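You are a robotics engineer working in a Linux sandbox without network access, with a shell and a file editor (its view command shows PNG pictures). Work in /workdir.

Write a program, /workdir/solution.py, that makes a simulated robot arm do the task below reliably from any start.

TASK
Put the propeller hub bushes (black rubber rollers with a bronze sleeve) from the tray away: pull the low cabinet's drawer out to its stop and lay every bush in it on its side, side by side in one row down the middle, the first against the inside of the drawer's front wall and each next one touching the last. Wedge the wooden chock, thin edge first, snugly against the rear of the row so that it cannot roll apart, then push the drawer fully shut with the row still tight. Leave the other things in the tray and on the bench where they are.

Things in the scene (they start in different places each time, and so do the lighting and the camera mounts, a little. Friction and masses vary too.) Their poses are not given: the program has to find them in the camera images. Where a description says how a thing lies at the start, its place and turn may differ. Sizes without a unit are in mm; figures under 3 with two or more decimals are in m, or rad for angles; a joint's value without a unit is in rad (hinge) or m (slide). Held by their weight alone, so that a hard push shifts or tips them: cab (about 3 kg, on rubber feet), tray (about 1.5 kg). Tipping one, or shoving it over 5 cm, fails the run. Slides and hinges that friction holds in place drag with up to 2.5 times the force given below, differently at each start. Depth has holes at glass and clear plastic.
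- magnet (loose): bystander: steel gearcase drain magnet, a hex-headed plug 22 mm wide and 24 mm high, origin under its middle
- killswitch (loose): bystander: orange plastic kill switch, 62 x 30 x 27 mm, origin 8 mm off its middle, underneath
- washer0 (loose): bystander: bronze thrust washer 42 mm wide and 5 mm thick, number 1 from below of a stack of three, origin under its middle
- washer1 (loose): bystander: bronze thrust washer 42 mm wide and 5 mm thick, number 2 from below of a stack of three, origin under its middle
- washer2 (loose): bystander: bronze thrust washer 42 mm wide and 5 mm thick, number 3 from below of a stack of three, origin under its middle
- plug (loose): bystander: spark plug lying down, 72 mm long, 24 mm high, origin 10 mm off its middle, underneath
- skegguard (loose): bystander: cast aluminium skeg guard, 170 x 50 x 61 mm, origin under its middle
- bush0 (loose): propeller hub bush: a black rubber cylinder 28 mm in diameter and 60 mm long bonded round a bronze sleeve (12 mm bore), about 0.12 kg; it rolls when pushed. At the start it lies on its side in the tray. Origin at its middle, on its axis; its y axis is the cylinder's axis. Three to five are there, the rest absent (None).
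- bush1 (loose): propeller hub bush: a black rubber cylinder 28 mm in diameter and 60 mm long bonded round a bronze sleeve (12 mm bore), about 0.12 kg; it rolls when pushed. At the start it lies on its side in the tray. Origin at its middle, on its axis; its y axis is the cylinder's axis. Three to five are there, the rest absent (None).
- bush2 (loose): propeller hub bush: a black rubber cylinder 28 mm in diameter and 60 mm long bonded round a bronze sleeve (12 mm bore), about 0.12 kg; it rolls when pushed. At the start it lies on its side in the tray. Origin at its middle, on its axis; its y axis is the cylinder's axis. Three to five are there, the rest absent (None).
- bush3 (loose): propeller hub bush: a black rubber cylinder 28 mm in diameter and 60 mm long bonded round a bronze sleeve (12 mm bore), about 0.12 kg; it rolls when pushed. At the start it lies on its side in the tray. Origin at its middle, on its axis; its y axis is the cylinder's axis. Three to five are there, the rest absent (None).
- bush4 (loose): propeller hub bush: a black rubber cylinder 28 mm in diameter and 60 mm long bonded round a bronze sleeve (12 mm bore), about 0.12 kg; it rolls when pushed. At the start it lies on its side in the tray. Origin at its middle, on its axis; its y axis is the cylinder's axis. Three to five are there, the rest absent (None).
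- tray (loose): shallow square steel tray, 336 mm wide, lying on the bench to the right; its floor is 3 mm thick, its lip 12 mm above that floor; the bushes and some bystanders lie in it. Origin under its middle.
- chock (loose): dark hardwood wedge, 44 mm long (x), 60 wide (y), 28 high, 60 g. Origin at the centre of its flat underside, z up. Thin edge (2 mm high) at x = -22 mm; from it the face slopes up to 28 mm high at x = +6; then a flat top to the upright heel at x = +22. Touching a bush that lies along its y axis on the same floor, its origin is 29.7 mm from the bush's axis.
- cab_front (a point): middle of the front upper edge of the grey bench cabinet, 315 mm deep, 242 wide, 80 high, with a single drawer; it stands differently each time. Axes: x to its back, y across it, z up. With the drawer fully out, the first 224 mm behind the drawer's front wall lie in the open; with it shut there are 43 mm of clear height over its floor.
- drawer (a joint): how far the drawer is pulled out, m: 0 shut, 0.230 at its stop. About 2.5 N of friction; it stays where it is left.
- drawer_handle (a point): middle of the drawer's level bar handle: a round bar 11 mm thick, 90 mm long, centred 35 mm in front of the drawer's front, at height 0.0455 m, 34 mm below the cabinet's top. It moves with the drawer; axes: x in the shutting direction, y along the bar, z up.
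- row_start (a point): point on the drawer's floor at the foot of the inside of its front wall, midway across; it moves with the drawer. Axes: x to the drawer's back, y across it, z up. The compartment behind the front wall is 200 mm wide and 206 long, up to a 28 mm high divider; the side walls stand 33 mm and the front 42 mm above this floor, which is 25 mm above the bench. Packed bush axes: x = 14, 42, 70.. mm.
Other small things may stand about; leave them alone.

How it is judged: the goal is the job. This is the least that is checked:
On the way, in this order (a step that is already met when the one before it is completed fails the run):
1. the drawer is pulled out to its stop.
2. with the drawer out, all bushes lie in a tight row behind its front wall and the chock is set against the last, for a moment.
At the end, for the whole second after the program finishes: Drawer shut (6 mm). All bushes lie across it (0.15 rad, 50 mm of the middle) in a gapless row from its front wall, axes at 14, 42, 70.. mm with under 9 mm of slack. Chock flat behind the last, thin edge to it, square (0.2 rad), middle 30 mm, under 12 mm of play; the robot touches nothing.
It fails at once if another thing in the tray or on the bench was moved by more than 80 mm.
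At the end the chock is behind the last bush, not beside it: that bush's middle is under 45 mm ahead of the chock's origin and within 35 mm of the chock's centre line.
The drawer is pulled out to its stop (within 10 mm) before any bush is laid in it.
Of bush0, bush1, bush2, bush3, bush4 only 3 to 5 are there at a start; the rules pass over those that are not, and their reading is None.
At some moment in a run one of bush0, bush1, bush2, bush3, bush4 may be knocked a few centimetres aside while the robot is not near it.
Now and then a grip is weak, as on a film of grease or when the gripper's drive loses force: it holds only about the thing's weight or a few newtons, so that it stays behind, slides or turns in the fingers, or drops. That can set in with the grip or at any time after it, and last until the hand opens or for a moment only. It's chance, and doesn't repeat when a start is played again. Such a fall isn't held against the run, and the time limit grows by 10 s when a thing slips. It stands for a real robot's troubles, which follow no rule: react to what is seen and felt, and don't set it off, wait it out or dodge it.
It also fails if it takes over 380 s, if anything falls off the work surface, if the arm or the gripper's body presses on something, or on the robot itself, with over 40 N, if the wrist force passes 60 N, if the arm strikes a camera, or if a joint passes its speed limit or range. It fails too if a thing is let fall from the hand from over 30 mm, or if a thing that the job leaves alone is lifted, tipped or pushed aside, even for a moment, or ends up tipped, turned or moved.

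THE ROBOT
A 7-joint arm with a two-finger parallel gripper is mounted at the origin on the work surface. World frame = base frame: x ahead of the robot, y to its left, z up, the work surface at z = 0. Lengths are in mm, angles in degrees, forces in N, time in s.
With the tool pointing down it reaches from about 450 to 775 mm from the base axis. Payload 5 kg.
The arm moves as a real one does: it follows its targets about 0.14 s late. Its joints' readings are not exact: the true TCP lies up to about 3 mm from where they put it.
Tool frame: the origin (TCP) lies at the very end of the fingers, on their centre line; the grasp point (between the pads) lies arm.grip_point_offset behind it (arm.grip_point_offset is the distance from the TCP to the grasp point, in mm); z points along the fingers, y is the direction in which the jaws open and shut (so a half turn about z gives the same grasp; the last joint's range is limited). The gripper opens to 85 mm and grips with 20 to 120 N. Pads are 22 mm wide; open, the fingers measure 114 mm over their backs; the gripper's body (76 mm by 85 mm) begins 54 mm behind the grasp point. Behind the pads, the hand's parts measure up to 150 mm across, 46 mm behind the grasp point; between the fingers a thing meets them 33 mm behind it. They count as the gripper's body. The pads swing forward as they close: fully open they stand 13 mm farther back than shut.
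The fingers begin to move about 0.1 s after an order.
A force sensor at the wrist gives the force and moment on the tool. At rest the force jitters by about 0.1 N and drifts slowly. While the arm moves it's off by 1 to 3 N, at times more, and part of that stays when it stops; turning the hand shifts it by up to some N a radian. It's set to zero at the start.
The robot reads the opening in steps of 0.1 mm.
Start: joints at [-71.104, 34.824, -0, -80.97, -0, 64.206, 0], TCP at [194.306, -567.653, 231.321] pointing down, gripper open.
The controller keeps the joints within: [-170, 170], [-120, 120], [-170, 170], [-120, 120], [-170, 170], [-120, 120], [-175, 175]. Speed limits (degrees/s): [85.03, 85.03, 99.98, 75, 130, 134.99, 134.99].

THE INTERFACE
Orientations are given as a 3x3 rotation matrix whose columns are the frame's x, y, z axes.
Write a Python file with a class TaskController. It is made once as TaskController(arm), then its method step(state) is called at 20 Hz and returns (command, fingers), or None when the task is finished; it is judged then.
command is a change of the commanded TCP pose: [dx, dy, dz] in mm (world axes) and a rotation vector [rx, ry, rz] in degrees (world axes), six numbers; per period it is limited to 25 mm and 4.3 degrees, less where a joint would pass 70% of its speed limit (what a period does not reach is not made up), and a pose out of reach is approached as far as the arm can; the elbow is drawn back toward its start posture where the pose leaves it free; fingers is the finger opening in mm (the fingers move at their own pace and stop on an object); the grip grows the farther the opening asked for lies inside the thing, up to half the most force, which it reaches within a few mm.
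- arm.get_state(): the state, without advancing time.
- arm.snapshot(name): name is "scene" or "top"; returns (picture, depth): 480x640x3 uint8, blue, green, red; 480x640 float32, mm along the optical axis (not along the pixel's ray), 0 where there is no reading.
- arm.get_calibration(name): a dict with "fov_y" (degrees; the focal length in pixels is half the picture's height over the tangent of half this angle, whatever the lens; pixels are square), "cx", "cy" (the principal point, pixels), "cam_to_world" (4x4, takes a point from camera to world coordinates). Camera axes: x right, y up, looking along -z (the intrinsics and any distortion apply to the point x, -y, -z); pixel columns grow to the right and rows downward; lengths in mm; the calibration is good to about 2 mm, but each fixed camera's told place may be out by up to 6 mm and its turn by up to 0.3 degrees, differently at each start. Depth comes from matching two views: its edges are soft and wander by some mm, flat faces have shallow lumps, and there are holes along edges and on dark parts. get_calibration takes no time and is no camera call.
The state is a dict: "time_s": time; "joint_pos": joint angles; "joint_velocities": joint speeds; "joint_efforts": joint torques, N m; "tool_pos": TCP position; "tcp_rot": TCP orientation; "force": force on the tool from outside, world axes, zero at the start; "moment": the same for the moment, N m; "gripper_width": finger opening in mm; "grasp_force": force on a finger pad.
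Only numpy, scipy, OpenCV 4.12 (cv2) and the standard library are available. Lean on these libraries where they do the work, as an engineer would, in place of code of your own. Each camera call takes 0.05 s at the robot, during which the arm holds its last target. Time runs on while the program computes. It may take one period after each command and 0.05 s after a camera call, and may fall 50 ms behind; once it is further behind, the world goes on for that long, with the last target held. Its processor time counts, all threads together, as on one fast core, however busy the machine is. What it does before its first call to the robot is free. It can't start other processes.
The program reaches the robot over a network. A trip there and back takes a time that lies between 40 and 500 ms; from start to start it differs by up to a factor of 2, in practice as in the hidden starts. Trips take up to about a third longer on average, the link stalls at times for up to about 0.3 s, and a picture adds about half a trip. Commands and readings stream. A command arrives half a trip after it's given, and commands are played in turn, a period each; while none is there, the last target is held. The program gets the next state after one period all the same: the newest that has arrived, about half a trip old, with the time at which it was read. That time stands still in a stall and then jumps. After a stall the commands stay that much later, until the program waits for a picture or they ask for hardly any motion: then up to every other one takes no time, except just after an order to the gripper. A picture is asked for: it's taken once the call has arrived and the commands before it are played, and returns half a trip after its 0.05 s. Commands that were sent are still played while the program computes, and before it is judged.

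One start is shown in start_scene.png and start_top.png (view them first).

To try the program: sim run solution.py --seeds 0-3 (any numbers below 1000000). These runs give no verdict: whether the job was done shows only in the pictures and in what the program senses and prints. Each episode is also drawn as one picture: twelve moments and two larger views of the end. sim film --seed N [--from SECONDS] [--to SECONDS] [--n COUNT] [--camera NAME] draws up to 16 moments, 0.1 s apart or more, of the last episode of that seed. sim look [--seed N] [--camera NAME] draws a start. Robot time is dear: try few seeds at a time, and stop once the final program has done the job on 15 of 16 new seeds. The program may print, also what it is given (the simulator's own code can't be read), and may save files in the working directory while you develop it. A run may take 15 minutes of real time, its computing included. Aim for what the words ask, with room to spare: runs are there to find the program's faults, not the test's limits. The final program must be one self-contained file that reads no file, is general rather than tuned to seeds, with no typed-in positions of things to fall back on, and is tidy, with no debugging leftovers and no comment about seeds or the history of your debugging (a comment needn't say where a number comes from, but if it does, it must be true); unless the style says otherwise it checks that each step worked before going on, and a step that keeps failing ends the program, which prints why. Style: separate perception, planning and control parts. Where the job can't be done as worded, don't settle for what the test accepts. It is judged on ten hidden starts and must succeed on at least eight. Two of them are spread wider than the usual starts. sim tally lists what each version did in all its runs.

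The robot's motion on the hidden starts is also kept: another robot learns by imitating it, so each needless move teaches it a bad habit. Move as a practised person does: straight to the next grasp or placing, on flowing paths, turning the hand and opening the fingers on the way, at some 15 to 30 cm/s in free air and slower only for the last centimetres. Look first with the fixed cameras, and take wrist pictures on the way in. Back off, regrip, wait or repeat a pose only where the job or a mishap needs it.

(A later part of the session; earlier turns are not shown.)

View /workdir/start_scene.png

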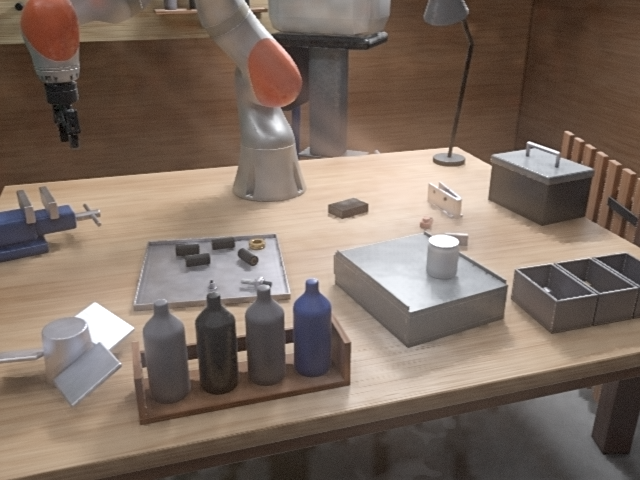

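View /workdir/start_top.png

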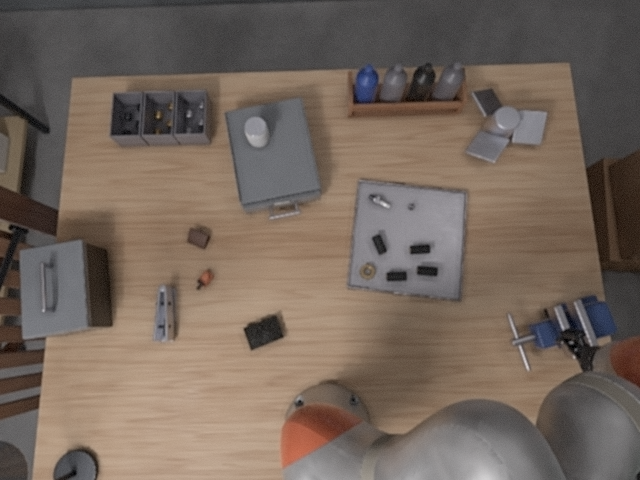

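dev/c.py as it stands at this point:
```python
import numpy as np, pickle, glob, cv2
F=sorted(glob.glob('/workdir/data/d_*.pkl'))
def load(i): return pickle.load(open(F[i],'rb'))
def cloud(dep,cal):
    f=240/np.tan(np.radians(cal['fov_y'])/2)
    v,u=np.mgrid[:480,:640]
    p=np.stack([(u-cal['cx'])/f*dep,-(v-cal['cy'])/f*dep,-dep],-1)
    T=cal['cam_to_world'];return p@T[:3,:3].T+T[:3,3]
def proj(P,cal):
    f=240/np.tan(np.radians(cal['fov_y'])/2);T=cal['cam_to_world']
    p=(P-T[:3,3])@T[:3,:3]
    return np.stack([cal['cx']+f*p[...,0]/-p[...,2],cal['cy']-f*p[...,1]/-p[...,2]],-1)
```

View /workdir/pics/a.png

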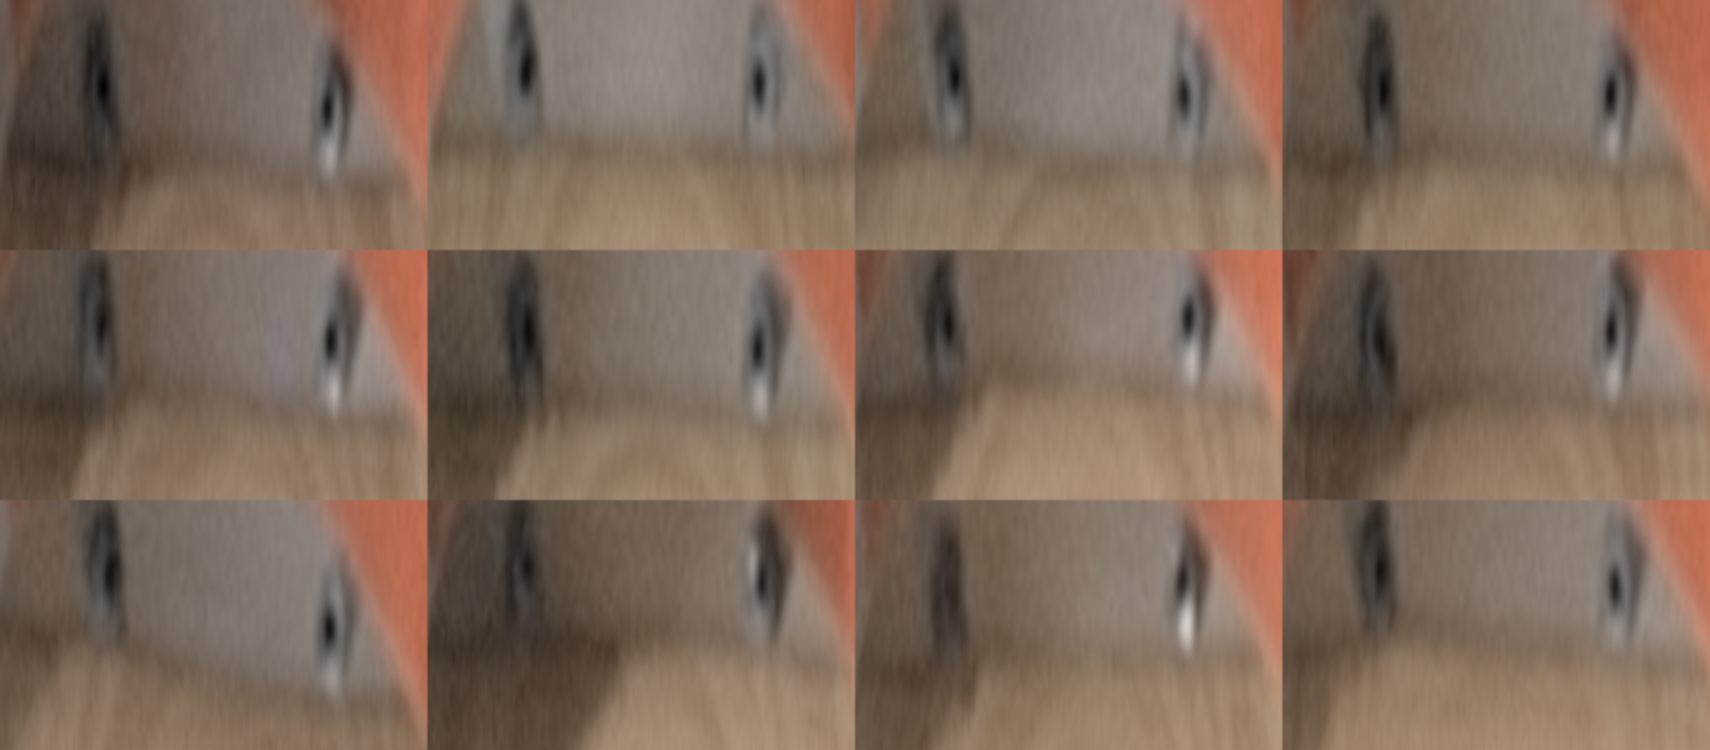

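```bash
cd /workdir/dev; cat > per.py <<'E'
from collections import deque, namedtuple
from dataclasses import dataclass

import cv2
import numpy as np
from scipy import ndimage
from scipy.optimize import least_squares
from scipy.spatial.transform import Rotation, Slerp

cv2.setNumThreads(1)

BUSH_R, BUSH_LEN = 14.0, 60.0
CHOCK_PROFILE = np.array([(-22, 0), (-22, 2), (6, 28), (22, 28), (22, 0)], float)
CHOCK_WIDTH = 60.0
CHOCK_TO_BUSH = 29.7
CAB_DEPTH, CAB_WIDTH, CAB_HEIGHT = 315.0, 242.0, 80.0
BAR_AHEAD, BAR_Z, BAR_R, BAR_LEN = 35.0, 45.5, 5.5, 90.0
TRAVEL = 230.0
FRONT_WALL = 6.0
FLOOR_Z = 25.0
TRAY_FLOOR_Z = 3.0
BASE_RIM_R = 121.0


def wrap(angle, period=2 * np.pi):
    return (angle + period / 2) % period - period / 2


@dataclass
class Frame:
    """A level frame: origin (x, y, z) and turn about the vertical."""
    x: float
    y: float
    z: float
    yaw: float

    @property
    def origin(self):
        return np.array([self.x, self.y, self.z])

    @property
    def axes(self):
        c, s = np.cos(self.yaw), np.sin(self.yaw)
        return np.array([[c, -s, 0], [s, c, 0], [0, 0, 1]])

    def to_world(self, points):
        return np.asarray(points, float) @ self.axes.T + self.origin

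    def to_local(self, points):
        return (np.asarray(points, float) - self.origin) @ self.axes

    def moved(self, dx=0.0, dy=0.0, dz=0.0, turn=0.0):
        return Frame(*self.to_world([dx, dy, dz]), self.yaw + turn)


def prism(profile, width):
    return np.array([(x, y, z) for x, z in profile for y in (-width / 2, width / 2)])


_ring = np.linspace(0, 2 * np.pi, 20, endpoint=False)
BUSH_SHAPE = prism(BUSH_R * np.c_[np.cos(_ring), 1 + np.sin(_ring)], BUSH_LEN)
CHOCK_SHAPE = prism(CHOCK_PROFILE, CHOCK_WIDTH)


class Camera:
    def __init__(self, calibration):
        self.focal = 240 / np.tan(np.radians(calibration["fov_y"]) / 2)
        self.centre = np.array([calibration["cx"], calibration["cy"]])
        pose = np.array(calibration["cam_to_world"], float)
        self.rot, self.pos = pose[:3, :3], pose[:3, 3]
        self._aim_rays()

    def _aim_rays(self):
        v, u = np.mgrid[:480, :640]
        rays = np.stack([(u - self.centre[0]) / self.focal, (self.centre[1] - v) / self.focal,
                         -np.ones(u.shape)], -1)
        self.rays = (rays.reshape(-1, 3) @ self.rot.T).reshape(rays.shape).astype(np.float32)

    def project(self, points):
        p = (points - self.pos) @ self.rot
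        return self.centre + self.focal * p[..., :2] / p[..., 2:] * (-1, 1)

    def level(self, depth):
        """Correct tilt and height so that the bench comes to lie at z = 0."""
        p = (self.rays[::3, ::3] * depth[::3, ::3, None] + self.pos).reshape(-1, 3)
        p = p[(abs(p[:, 2]) < 20) & (p[:, 0] > 0) & (np.hypot(p[:, 0], p[:, 1]) < 1100)]
        design, keep = np.c_[p[:, :2], np.ones(len(p))], np.ones(len(p), bool)
        for _ in range(6):
            plane = np.linalg.lstsq(design[keep], p[keep, 2], rcond=None)[0]
            off = p[:, 2] - design @ plane
            keep = abs(off) < 2 * off[keep].std() + 0.5
        self.rot = Rotation.from_rotvec([-plane[1], plane[0], 0]).as_matrix() @ self.rot
        self.pos[2] -= plane @ (self.pos[0], self.pos[1], 1)
        self._aim_rays()


class View:
    def __init__(self, camera, shots):
        self.camera = camera
        self.colour = np.mean([s[0] for s in shots], 0, dtype=np.float32)
        self.grey = cv2.cvtColor(self.colour, cv2.COLOR_BGR2GRAY)
        count = sum((s[1] > 0).astype(np.float32) for s in shots)
        self.valid = count > 0
        self.depth = sum(s[1] for s in shots) / np.maximum(count, 1)

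    def survey(self):
        """Fill the depth holes from their surroundings and work out each pixel's place."""
        depth, known = self.depth.copy(), self.valid.astype(np.float32)
        for size in (3, 9):
            weight = cv2.blur(known, (size, size))
            gap = (known == 0) & (weight > 0.01)
            depth[gap] = cv2.blur(depth, (size, size))[gap] / weight[gap]
            known[gap] = 1
        self.points = self.camera.rays * depth[..., None] + self.camera.pos.astype(np.float32)
        self.height = cv2.medianBlur(np.ascontiguousarray(self.points[..., 2]), 3)
        return self

    def sample(self, image, points):
        return self.sample_pixels(image, self.camera.project(points))

    @staticmethod
    def sample_pixels(image, uv):
        uv = uv.astype(np.float32)
        return cv2.remap(image, uv[..., 0], uv[..., 1], cv2.INTER_CUBIC, borderMode=cv2.BORDER_REPLICATE)


def find_base_offset(view):
    """Where the camera sees the robot's base, from the dark line round its foot."""
    angle, radius = np.radians(np.arange(-75, 76, 1.5)), np.arange(-25, 25, 0.5)
    out = np.stack([np.cos(angle), np.sin(angle), 0 * angle], -1)
    polar = np.log(view.sample(view.grey, (BASE_RIM_R + radius)[:, None, None] * out).clip(1))
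    valley = ndimage.gaussian_filter(polar, (5, 1.5), order=(2, 0))
    valley = np.clip(valley, *np.percentile(valley, (3, 97)))
    span = np.arange(-10, 10.1, 0.5)
    shifts = np.stack(np.meshgrid(span, span), -1).reshape(-1, 2)
    rows = np.rint((shifts @ out[:, :2].T - radius[0]) / 0.5).astype(int)
    return shifts[valley[rows, np.arange(len(angle))].sum(1).argmax()]


def fit_outline(view, shape, frame, reaches=(2.5, 2.0, 1.5, 1.25)):
    """Move a dark convex shape until its outline lies on the picture's edges.

    Returns the frame and the share of the outline that found an edge."""
    camera = view.camera
    for reach in reaches:
        corners = frame.to_world(shape)
        pixels = camera.project(corners)
        ring = cv2.convexHull(pixels.astype(np.float32), returnPoints=False).ravel()
        ring = np.append(ring, ring[0])
        sides = np.diff(pixels[ring], axis=0)
        along = np.r_[0, np.cumsum(np.hypot(*sides.T))]
        stations = np.arange(0.5, along[-1], 1.0)
        points = np.stack([np.interp(stations, along, corners[ring, i]) for i in range(3)], -1)
        side = sides[np.searchsorted(along, stations) - 1]
        normal = side[:, ::-1] * (1, -1) / np.hypot(*side.T)[:, None]
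        uv = camera.project(points)
        steps = np.arange(-reach - 0.5, reach + 0.51, 0.125)
        profile = np.sqrt(view.sample_pixels(view.grey, uv[:, None] + steps[:, None] * normal[:, None]).clip(0))
        rise = profile[:, 8:] - profile[:, :-8]
        gap, strength = steps[4:-4][rise.argmax(1)], rise.max(1)
        swing = np.cross((0, 0, 1), points - frame.origin) / 30
        moves = [np.sum((camera.project(points + m) - uv) * normal, 1) for m in ((1, 0, 0), (0, 1, 0), swing)]
        design = np.stack(moves + [np.ones(len(uv))], -1)
        trust = np.clip(strength / np.percentile(strength, 50), 0, 1)
        miss = np.zeros(len(uv))
        for _ in range(4):
            w = trust / np.sqrt(1 + (miss / 0.4) ** 2)
            step = np.linalg.lstsq(design * w[:, None], gap * w, rcond=None)[0]
            miss = gap - design @ step
        frame = Frame(frame.x + step[0], frame.y + step[1], frame.z, frame.yaw + step[2] / 30)
    return frame, float(np.mean((abs(miss) < 0.6) & (abs(gap) < 1.0) & (strength > 0.25)))
E
cat > t1.py <<'E'
from c import load
from per import *
for i in range(12):
    d=load(i);cam=Camera(d['top_cal']);v=View(cam,d['top'][:2]);cam.level(v.depth)
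    o=find_base_offset(v)
    v.survey()
    m=(v.height>12)&(abs(v.points[...,0]-266)<70)&(abs(v.points[...,1]-177)<80)
    (cx,cy),(w,h),a=cv2.minAreaRect(v.points[m][:,:2])
    box=prism([(-33,0),(-33,24),(33,24),(33,0)],100)
    f,q=fit_outline(v,box,Frame(cx,cy,0,.3),(4,3,2,2,1.5))
    print(i,o,np.round([w,h,a,f.x,f.y,f.x-o[0],f.y-o[1],np.degrees(f.yaw),q],1))
E
python3 t1.py
```

```text
Traceback (most recent call last):
  File "/workdir/dev/t1.py", line 8, in <module>
    (cx,cy),(w,h),a=cv2.minAreaRect(v.points[m][:,:2])
                    ~~~~~~~~~~~~~~~^^^^^^^^^^^^^^^^^^^
cv2.error: OpenCV(4.12.0) /io/opencv/modules/imgproc/src/convhull.cpp:143: error: (-215:Assertion failed) total >= 0 && (depth == CV_32F || depth == CV_32S) in function 'convexHull'
```

```bash
cd /workdir/dev; sed -i 's/v.points\[m\]\[:,:2\]/v.points[m][:,:2].astype("f4")/' t1.py; python3 t1.py; python3 -c "
from c import *
print(load(0)['top'][0][1].dtype)"
```

```text
0 [4. 3.] [ 70.1 105.8  19.5 271.  178.7 267.  175.7  19.6   0.8]
1 [-1.5  1.5] [ 70.5 106.4  18.9 264.  180.1 265.5 178.6  20.2   0.8]
2 [1. 3.] [ 72.6 106.3  21.3 267.6 178.3 266.6 175.3  19.7   0.8]
3 [2. 1.] [ 71.5 105.4  18.6 269.3 177.9 267.3 176.9  19.8   0.8]
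4 [0.  2.5] [ 72.2 106.1  18.6 266.6 178.1 266.6 175.6  20.    0.9]
5 [1.  1.5] [ 0.   0.   0.  -2.3 -5.8 -3.3 -7.3 30.8  0.3]
6 [-4.5 -0.5] [ 72.5 105.6  21.  261.5 177.3 266.  177.8  20.    0.8]
7 [-0.5 -0.5] [ 73.4 105.2  22.1 267.  176.1 267.5 176.6  20.    0.9]
8 [4.5 8. ] [ 72.9 106.7  19.3 271.5 183.4 267.  175.4  19.9   0.7]
9 [-3.  1.] [ 73.9 107.4  20.9 264.4 180.2 267.4 179.2  20.4   0.9]
10 [ 1.5 -2. ] [ 72.1 103.7  19.9 268.8 175.7 267.3 177.7  19.8   0.8]
11 [-3.5  2.5] [ 0.   0.   0.  -1.8 -3.7  1.7 -6.2 30.7  0.3]
float32
```

```bash
cd /workdir/dev; cat >> per.py <<'E'


def blobs(mask, least):
    """The connected parts of a mask, each as its pixels' (rows, columns)."""
    count, labels, stats, _ = cv2.connectedComponentsWithStats(mask.astype(np.uint8))
    for i in range(1, count):
        left, top, w, h, area = stats[i]
        if area >= least:
            rows, columns = np.nonzero(labels[top:top + h, left:left + w] == i)
            yield rows + top, columns + left


def bounding_frame(points):
    """The tightest rectangle round points: a frame with x along its long side, and its sides."""
    (x, y), (a, b), angle = cv2.minAreaRect(np.ascontiguousarray(points[:, :2], np.float32))
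    return Frame(x, y, 0.0, wrap(np.radians(angle + 90 * (b > a)), np.pi)), max(a, b), min(a, b)


def rough_cabinet(view):
    top = (abs(view.height - CAB_HEIGHT) < 9).astype(np.uint8)
    top = cv2.morphologyEx(top, cv2.MORPH_CLOSE, np.ones((3, 3)))
    top = cv2.morphologyEx(top, cv2.MORPH_OPEN, cv2.getStructuringElement(cv2.MORPH_ELLIPSE, (9, 9)))
    boxes = [bounding_frame(view.points[b]) for b in blobs(top, 3000)]
    boxes = [b for b in boxes if abs(b[1] - CAB_DEPTH) < 30 and abs(b[2] - CAB_WIDTH) < 30]
    if not boxes:
        return None
    frame = boxes[0][0]
    if frame.axes[:, 0] @ frame.origin < 0:
        frame = frame.moved(turn=np.pi)
    return frame.moved(-CAB_DEPTH / 2)
E
cat > t2.py <<'E'
from c import load
from per import *
def prep(i,n=2):
    d=load(i);cam=Camera(d['top_cal']);v=View(cam,d['top'][:n]);cam.level(v.depth)
    cam.pos[:2]-=find_base_offset(v)
    return v.survey()
if __name__=='__main__':
  ims=[]
  for i in range(12):
    v=prep(i);f=rough_cabinet(v);print(i,f)
    X,Y=np.meshgrid(np.arange(340,-80,-1.),np.arange(150,-150,-1.),indexing='ij')
    im=v.sample(v.colour,f.to_world(np.stack([X,Y,0*X+80],-1))).clip(0,255).astype('u1')
    for x in(0,315):
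      for y in(-121,0,121):cv2.drawMarker(im,(150-y,340-x),(0,0,255),0,7)
    ims.append(im)
  cv2.imwrite('../pics/a.png',cv2.resize(np.vstack([np.hstack(ims[i:i+4]) for i in range(0,12,4)]),None,fx=1.5,fy=1.5))
E
python3 t2.py
```

View /workdir/pics/a.png

```text
0 Frame(x=np.float64(708.1417792902917), y=np.float64(150.9968267803674), z=np.float64(0.0), yaw=np.float64(0.09187345664706603))
1 Frame(x=np.float64(695.9812888711459), y=np.float64(109.58436949703312), z=np.float64(0.0), yaw=np.float64(0.28886569316887))
2 Frame(x=np.float64(680.3852644388891), y=np.float64(124.31099035655612), z=np.float64(0.0), yaw=np.float64(0.16239859787713673))
3 Frame(x=np.float64(642.0936799386405), y=np.float64(107.23745293928755), z=np.float64(0.0), yaw=np.float64(0.11793871305253956))
4 Frame(x=np.float64(700.870014859161), y=np.float64(143.9833571585937), z=np.float64(0.0), yaw=np.float64(0.10634285193552229))
5 Frame(x=np.float64(594.1642797403907), y=np.float64(84.88681756617217), z=np.float64(0.0), yaw=np.float64(0.21705846457814326))
6 Frame(x=np.float64(614.3883805966439), y=np.float64(109.5683917766724), z=np.float64(0.0), yaw=np.float64(0.1498630653366202))
7 Frame(x=np.float64(687.0624704582291), y=np.float64(48.12124724255608), z=np.float64(0.0), yaw=np.float64(0.2396830833028023))
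8 Frame(x=np.float64(711.8449394283888), y=np.float64(82.47052964924558), z=np.float64(0.0), yaw=np.float64(0.269840153565128))
9 Frame(x=np.float64(697.620253862869), y=np.float64(128.73140139002956), z=np.float64(0.0), yaw=np.float64(0.1807133730754502))
10 Frame(x=np.float64(668.5608347556225), y=np.float64(39.4403205551642), z=np.float64(0.0), yaw=np.float64(0.1246356560548425))
11 Frame(x=np.float64(622.2779433008911), y=np.float64(142.66895612393975), z=np.float64(0.0), yaw=np.float64(0.10517360770367978))
```

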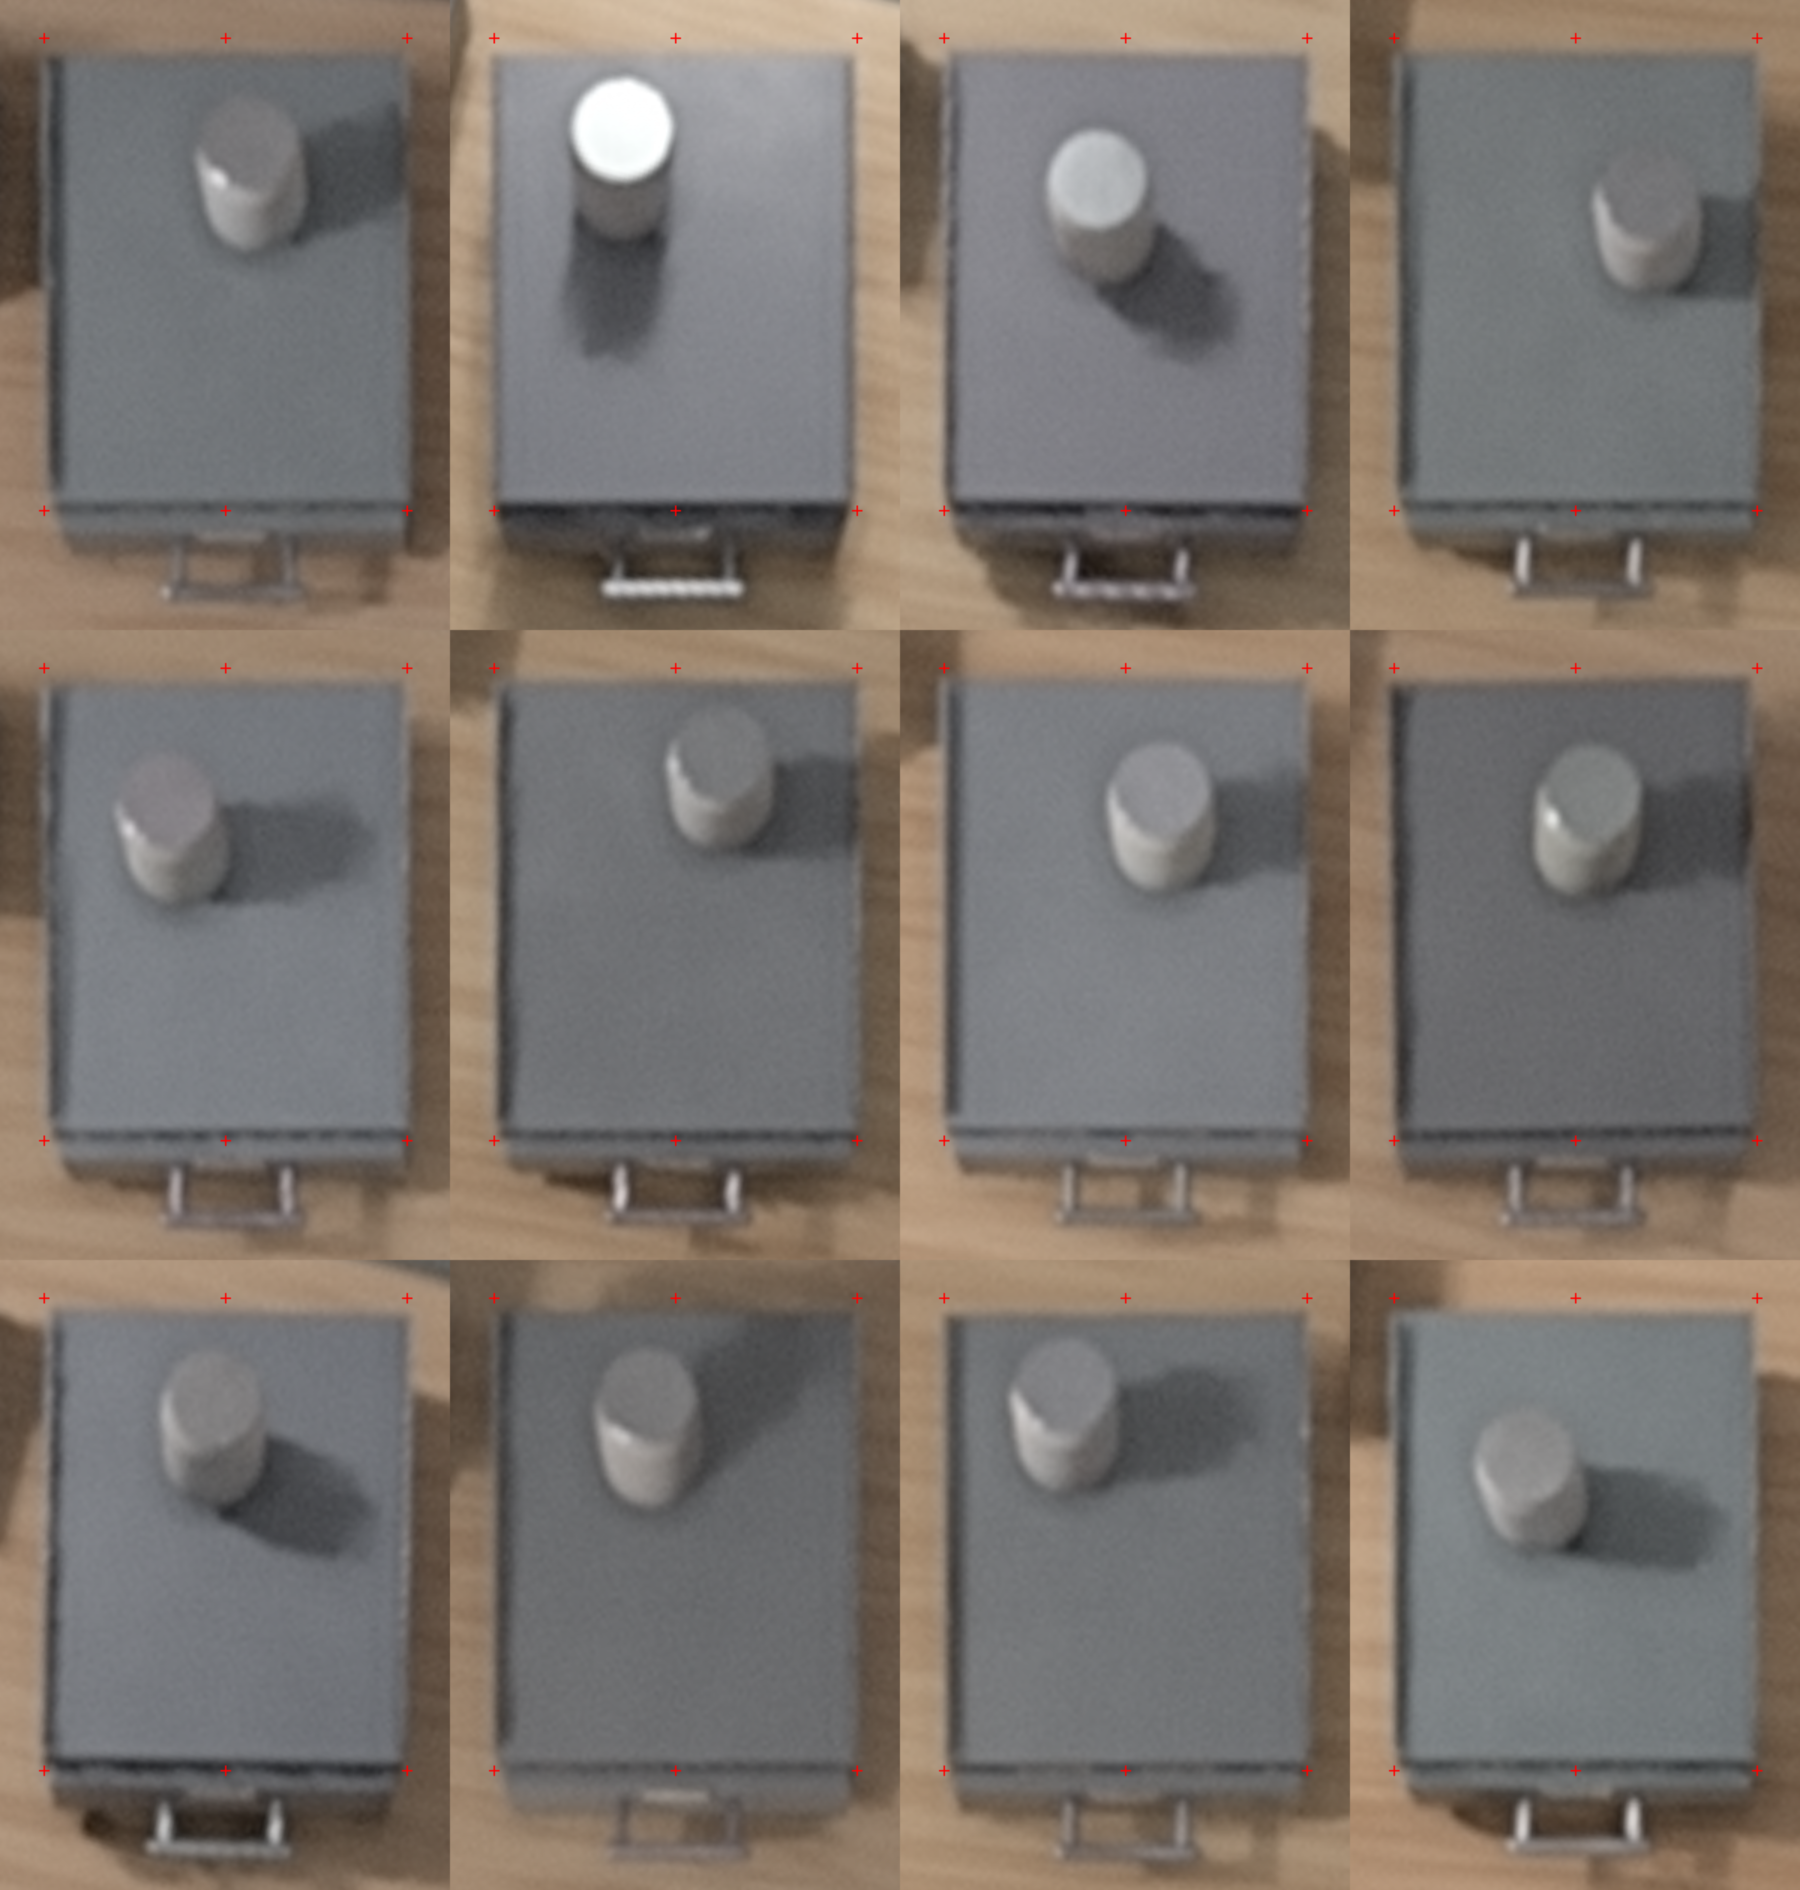

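```bash
cd /workdir/dev; cat > mot.py <<'E'


PERIOD = 0.05
SHOULDER = np.array([0.0, 0.0, 360.0])
UPPER_ARM, FOREARM, WRIST_TO_TCP = 420.0, 400.0, 299.4
WRIST_NEAR, WRIST_FAR = 420.0, 795.0
JOINT_SPEEDS = 0.58 * np.radians([85, 85, 75, 130, 135, 135])
TURN_SPEED = np.radians(78)
FREE_SPEED, ACCELERATION = 280.0, 700.0
POSE_SCALE = np.array([1, 1, 1, 150, 300, 300.0])

Waypoint = namedtuple("Waypoint", "pose speed blend fingers", defaults=(FREE_SPEED, 0.0, None))


def hand_rotation(pose):
    pose = np.asarray(pose)
    zero = 0 * pose[..., 3]
    lean = Rotation.from_rotvec(np.stack([-pose[..., 5], pose[..., 4], zero], -1))
    return lean * Rotation.from_rotvec(np.stack([zero, zero, pose[..., 3]], -1)) * Rotation.from_rotvec([np.pi, 0, 0])


def hand_axis(pose):
    """Unit vector from the fingertips towards the wrist."""
    lean = pose[..., 4:]
    angle = np.linalg.norm(lean, axis=-1, keepdims=True)
    return np.concatenate([lean * np.sinc(angle / np.pi), np.cos(angle)], -1)


def within_reach(pose):
    """The same pose, leaning as far as needed for the wrist to be within the arm's reach."""
    pose = np.array(pose, float)
    outward = pose[..., :2] / np.linalg.norm(pose[..., :2], axis=-1, keepdims=True)
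    for _ in range(4):
        span = np.linalg.norm(pose[..., :3] + WRIST_TO_TCP * hand_axis(pose) - SHOULDER, axis=-1, keepdims=True)
        pose[..., 4:] += outward * (span.clip(WRIST_NEAR, WRIST_FAR) - span) / WRIST_TO_TCP
    return pose


def hand_pose(point, yaw, depth=0.0, lean=(0.0, 0.0)):
    """The pose that has the given point on the hand's centre line, `depth` behind the TCP."""
    pose = np.r_[point, yaw, lean]
    for _ in range(2):
        pose = within_reach(pose)
        pose[:3] = point - depth * hand_axis(pose)
    return pose


def joint_angles(poses):
    """Joints 1, 2, 4, 5, 6 and 7 along a path, with the elbow upright."""
    wrist = poses[:, :3] + WRIST_TO_TCP * hand_axis(poses) - SHOULDER
    span = np.linalg.norm(wrist, axis=1)
    bend = np.arccos(np.clip((span ** 2 - UPPER_ARM ** 2 - FOREARM ** 2) / (2 * UPPER_ARM * FOREARM), -1, 1))
    swing = np.arctan2(wrist[:, 1], wrist[:, 0])
    raised = np.arccos(wrist[:, 2] / span) - np.arctan2(FOREARM * np.sin(bend), UPPER_ARM + FOREARM * np.cos(bend))
    forearm = Rotation.from_euler("ZY", np.c_[swing, raised + bend])
    m = (forearm.inv() * hand_rotation(poses)).as_matrix()
    hand = np.c_[np.arctan2(m[:, 1, 2], m[:, 0, 2]), np.arccos(m[:, 2, 2].clip(-1, 1)),
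                 np.arctan2(-m[:, 2, 1], m[:, 2, 0])]
    return np.unwrap(np.c_[swing, raised, -bend, hand], axis=0)


def trajectory(start, waypoints, acceleration=ACCELERATION, end_speed=0.0):
    """One pose and finger order per period along a path with rounded corners."""
    corners = np.array([start] + [w.pose for w in waypoints])
    lengths = np.linalg.norm(np.diff(corners, axis=0) * POSE_SCALE, axis=1) + 1e-9
    room = np.linalg.norm(np.diff(corners[:, :3], axis=0), axis=1) + 1e-9
    pieces, legs, here = [corners[:1]], [0], corners[0]

    def add(a, b, c, first, second):
        size = np.linalg.norm((b - a) * POSE_SCALE) + np.linalg.norm((c - b) * POSE_SCALE)
        if size > 1e-3:
            t = np.linspace(0, 1, int(size / 2) + 5)[1:, None]
            pieces.append((1 - t) ** 2 * a + 2 * t * (1 - t) * b + t ** 2 * c)
            legs.extend(np.where(t[:, 0] <= 0.5, first, second))

    for i, waypoint in enumerate(waypoints):
        corner = entry = leave = corners[i + 1]
        if i + 1 < len(waypoints):
            left = np.linalg.norm((corner - here) * POSE_SCALE) / lengths[i]
            entry = corner + (corners[i] - corner) * min(waypoint.blend / room[i], left)
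            share = 0.5 if waypoints[i + 1].blend else 1.0
            leave = corner + (corners[i + 2] - corner) * min(waypoint.blend / room[i + 1], share)
        add(here, (here + entry) / 2, entry, i, i)
        add(entry, corner, leave, i, i + 1)
        here = leave
    if len(pieces) == 1:
        return []
    path, legs = within_reach(np.vstack(pieces)), np.array(legs)

    delta = np.diff(path, axis=0)
    step = np.linalg.norm(delta * POSE_SCALE, axis=1) + 1e-9
    least_time = np.max([np.linalg.norm(delta[:, :3], axis=1) / np.array([w.speed for w in waypoints])[legs[1:]],
                         np.linalg.norm(delta[:, 3:], axis=1) / TURN_SPEED,
                         (abs(np.diff(joint_angles(path), axis=0)) / JOINT_SPEEDS).max(1)], 0)
    cap = step / (least_time + 1e-12)
    curvature = np.linalg.norm(np.diff(delta * POSE_SCALE / step[:, None], axis=0), axis=1) / step[1:].clip(1.5)
    speed = np.r_[0, np.minimum(np.minimum(cap[1:], cap[:-1]), np.sqrt(2 * acceleration / (curvature + 1e-9))),
                  end_speed]
    along = np.r_[0, np.cumsum(step)]
    gain = 2 * acceleration * along
    square = np.minimum.accumulate(speed ** 2 - gain) + gain
    square = np.minimum.accumulate((square + gain)[::-1])[::-1] - gain
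    speed = np.sqrt(square.clip(0))
    times = np.r_[0, np.cumsum(2 * step / (speed[1:] + speed[:-1] + 1e-6))]
    ticks = np.linspace(0, times[-1], int(np.ceil(times[-1] / PERIOD)) + 1)[1:]
    index = (np.searchsorted(times, ticks) - 1).clip(0, len(step) - 1)
    dt = ticks - times[index]
    rate = (speed[index + 1] - speed[index]) / (times[index + 1] - times[index])
    share = ((speed[index] * dt + rate * dt ** 2 / 2) / step[index]).clip(0, 1)
    share[-1] = 1
    poses = path[index] + share[:, None] * delta[index]
    return [(pose, waypoints[leg].fingers) for pose, leg in zip(poses, legs[index + 1])]
E
cat > ex1.py <<'E'


import pickle
class TaskController:
    def __init__(s, arm):
        s.arm=arm; s.st=arm.get_state(); R=s.st['tcp_rot']
        s.pose=np.r_[s.st['tool_pos'],np.arctan2(R[1,0],R[0,0]),0,0]; s.f=85; s.log=[]; s.tag=''; s.shots=[]
        s.g=s.run()
    def step(s,st):
        s.st=st; old=s.pose
        try: next(s.g)
        except StopIteration:
            pickle.dump((s.log,s.shots,s.cam,s.cab),open('/workdir/data/ex1.pkl','wb')) if 0 else pickle.dump((s.log,s.shots,(s.cam.rot,s.cam.pos),(s.cab.x,s.cab.y,s.cab.yaw)),open('/workdir/data/ex1.pkl','wb')); return None
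        s.log.append((s.tag,s.pose,s.f,st))
        return np.r_[s.pose[:3]-old[:3],(hand_rotation(s.pose)*hand_rotation(old).inv()).as_rotvec(degrees=True)],s.f
    def go(s,*w,**k):
        for p,f in trajectory(s.pose,w,**k):
            s.pose=p
            if f is not None:s.f=f
            yield
    def wait(s,n):
        for _ in range(n): yield
    def probe(s,d,dist,v=6,th=4):
        yield from s.wait(10)
        f0=s.st['force'].copy();p0=s.pose.copy()
        for i in range(int(dist/v/.05)):
            s.pose=s.pose+np.r_[d*v*.05,0,0,0]; yield
            if -(s.st['force']-f0)@d>th: break
        else: print(s.tag,'no contact'); return
        p=s.st['tool_pos'].copy()
        yield from s.wait(10)
        print(s.tag,'contact',s.cab.to_local(p).round(1),'cmd',s.cab.to_local(s.pose[:3]).round(1),'now',s.cab.to_local(s.st['tool_pos']).round(1),'F',((s.st['force']-f0)@s.cab.axes).round(1),s.st['gripper_width'])
    def shot(s):
        s.shots.append((s.tag,s.arm.snapshot('top'),s.arm.snapshot('scene')))
    def run(s):
        cam=s.cam=Camera(s.arm.get_calibration('top'));v=View(cam,[s.arm.snapshot('top') for _ in range(2)]);cam.level(v.depth)
        cam.pos[:2]-=find_base_offset(v);v.survey()
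        cab=s.cab=rough_cabinet(v);ex=cab.axes[:,0];yaw=cab.yaw-np.pi/2
        W=Waypoint
        P=lambda x,y,z,lean=0,yaw=yaw:hand_pose(cab.to_world([x,y,z]),yaw,0,ex[:2]*np.radians(lean))
        s.tag='go'
        yield from s.go(W(P(-50,85,130),blend=50,fingers=11),W(P(-35,85,62),100))
        for z in (62,54,46,38,30,22):
            s.tag='prof%d'%z
            x=-26-(62-z)*.45
            yield from s.go(W(P(x-4,85,s.pose[2]),60),W(P(x-4,85,z),60))
            yield from s.probe(ex,25)
        s.tag='hook'
        yield from s.go(W(P(-65,85,22)),W(P(-65,85,90),blend=20),W(P(-42,0,90,-8),blend=20,fingers=24),W(P(-42,0,38,-8),40))
        s.f=13; yield from s.wait(10)
        s.tag='pull'
        yield from s.go(W(P(-42-170,0,38),120))
        s.shot()
        s.tag='lean'
        for x in range(175,226,5):
            yield from s.go(W(hand_pose(cab.to_world([-42-x,0,45.5]),yaw,6),30)); yield from s.wait(8)
            print(x,np.degrees(np.hypot(*s.pose[4:])).round(1),(s.st['force']@cab.axes).round(1),(s.st['moment']@cab.axes).round(2),s.st['gripper_width'],(s.st['tool_pos']-s.pose[:3]).round(1),s.st['joint_pos'].round(0))
            if np.linalg.norm(s.st['force'])>18:break
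        else:
            s.tag='stop'
            yield from s.probe(-ex,15,th=10)
        s.f=20; s.pose=s.pose+np.r_[ex*2,0,0,0]; yield from s.wait(10)
        s.tag='up';s.shot()
        yield from s.go(W(s.pose+np.r_[hand_axis(s.pose)*70,0,0,0],80))
        yield from s.go(W(P(-195,0,100,8),fingers=11),W(P(-195,0,60,8),80))
        s.tag='wall'; yield from s.probe(-ex,40,th=6)
        yield from s.go(W(P(-150,0,60)),W(P(-150,0,32),60))
        s.tag='floor'; yield from s.probe(np.array([0,0,-1.]),15,v=4)
        yield from s.go(W(P(-150,0,60),100))
        s.tag='over';s.shot()
        yield from s.go(W(P(-150,0,110),blend=30),W(hand_pose(np.array([520,-300,110.]),0),blend=30,fingers=80),W(hand_pose(np.array([520,-300,50.]),0)))
        s.tag='tray';s.shot();yield from s.wait(10)
        print(s.st['tool_pos']-s.pose[:3])
E
cat per.py mot.py ex1.py > run1.py; cd ..; sim run dev/run1.py --seeds 5
```

```text
seed 5: ran (59.49 s, 0.08 s of it while the program computed)
  peaks (forces smoothed over 0.04 s; joint_speed as a share of its limit): {'wrist_N': 25.75, 'joint_speed': 0.55}
  printed:
    prof62 contact [-22.3  85.   61.9] cmd [-20.4  85.   62. ] now [-21.6  85.   61.7] F [-16.   -0.3   6.7] 10.935
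    prof54 contact [-24.2  85.   53.9] cmd [-22.2  85.   54. ] now [-23.7  85.   53.8] F [-20.6  -0.7  11.9] 10.935
    prof46 contact [-24.4  85.   46. ] cmd [-22.5  85.   46. ] now [-24.   85.1  45.9] F [-21.6  -0.5  13.5] 10.935
    prof38 contact [-24.6  85.   38. ] cmd [-22.8  85.   38. ] now [-24.2  85.   37.9] F [-21.8  -0.5  13.7] 10.935
    prof30 contact [-30.1  85.   30. ] cmd [-28.2  85.   30. ] now [-29.5  85.   29.8] F [-21.2  -0.6  10.3] 10.935
    prof22 contact [-42.1  85.   21.9] cmd [-40.2  85.   22. ] now [-41.6  85.   21.8] F [-20.6  -0.6  10.3] 10.935
    175 0.0 [ 4.  -0.4 -3.8] [-0.06 -0.76  0.  ] 13.095 [0.4 0.  0. ] [  11.   40.    0. -109.   -0.   31.   93.]
    180 0.0 [ 3.8 -0.9 -3.7] [-0.15 -0.76 -0.01] 13.095 [0.4 0.  0. ] [  11.   40.    0. -110.   -0.   30.   93.]
    185 0.0 [ 4.1 -1.  -3.5] [-0.21 -0.76 -0.01] 13.095 [ 0.4 -0.   0. ] [  12.   39.    0. -111.   -0.   30.   93.]
    190 0.0 [ 4.1 -1.3 -3.4] [-0.26 -0.79 -0.01] 13.095 [ 0.4 -0.   0. ] [  12.   39.    0. -112.   -0.   29.   93.]
    195 0.0 [ 3.8 -1.6 -3.2] [-0.33 -0.77 -0.01] 13.095 [ 0.4 -0.   0. ] [  12.   38.    0. -113.   -0.   29.   93.]
    200 0.0 [ 4.  -1.9 -3.1] [-0.4  -0.78 -0.01] 13.095 [ 0.4 -0.1  0. ] [  12.   38.    0. -113.   -0.   28.   93.]
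    205 0.0 [ 4.  -2.  -3.1] [-0.43 -0.76 -0.01] 13.095 [ 0.4 -0.1  0. ] [  12.   38.   -0. -114.   -0.   28.   93.]
    210 0.0 [ 3.9 -2.3 -3. ] [-0.51 -0.79 -0.04] 13.095 [ 0.4 -0.1  0. ] [  12.   37.   -0. -115.   -0.   27.   93.]
    215 0.0 [ 3.9 -2.5 -2.9] [-0.52 -0.77 -0.01] 13.095 [ 0.4 -0.1  0. ] [  12.   37.   -0. -116.   -0.   27.   93.]
    220 0.0 [ 4.  -2.8 -2.8] [-0.57 -0.78 -0.02] 13.095 [ 0.4 -0.1  0. ] [  12.   37.   -0. -117.   -0.   26.   93.]
    225 0.0 [ 3.8 -2.9 -2.6] [-0.61 -0.77 -0.02] 13.095 [ 0.4 -0.1  0. ] [  12.   36.   -0. -118.   -0.   26.   93.]
    stop no contact
    wall contact [-216.9    0.    60.1] cmd [-219.3   -0.    60. ] now [-217.4    0.    60.2] F [15.3 -0.5 -1.9] 10.935
    floor contact [-149.7    0.    26.2] cmd [-150.     0.    25.2] now [-149.6    0.    25.6] F [-3.7 -0.4 17.8] 10.935
    [ 0.22090273  0.04994476 -0.01570085]
seed 5 drawn, picture: /workdir/pics/film_13_5.png
1 run
```

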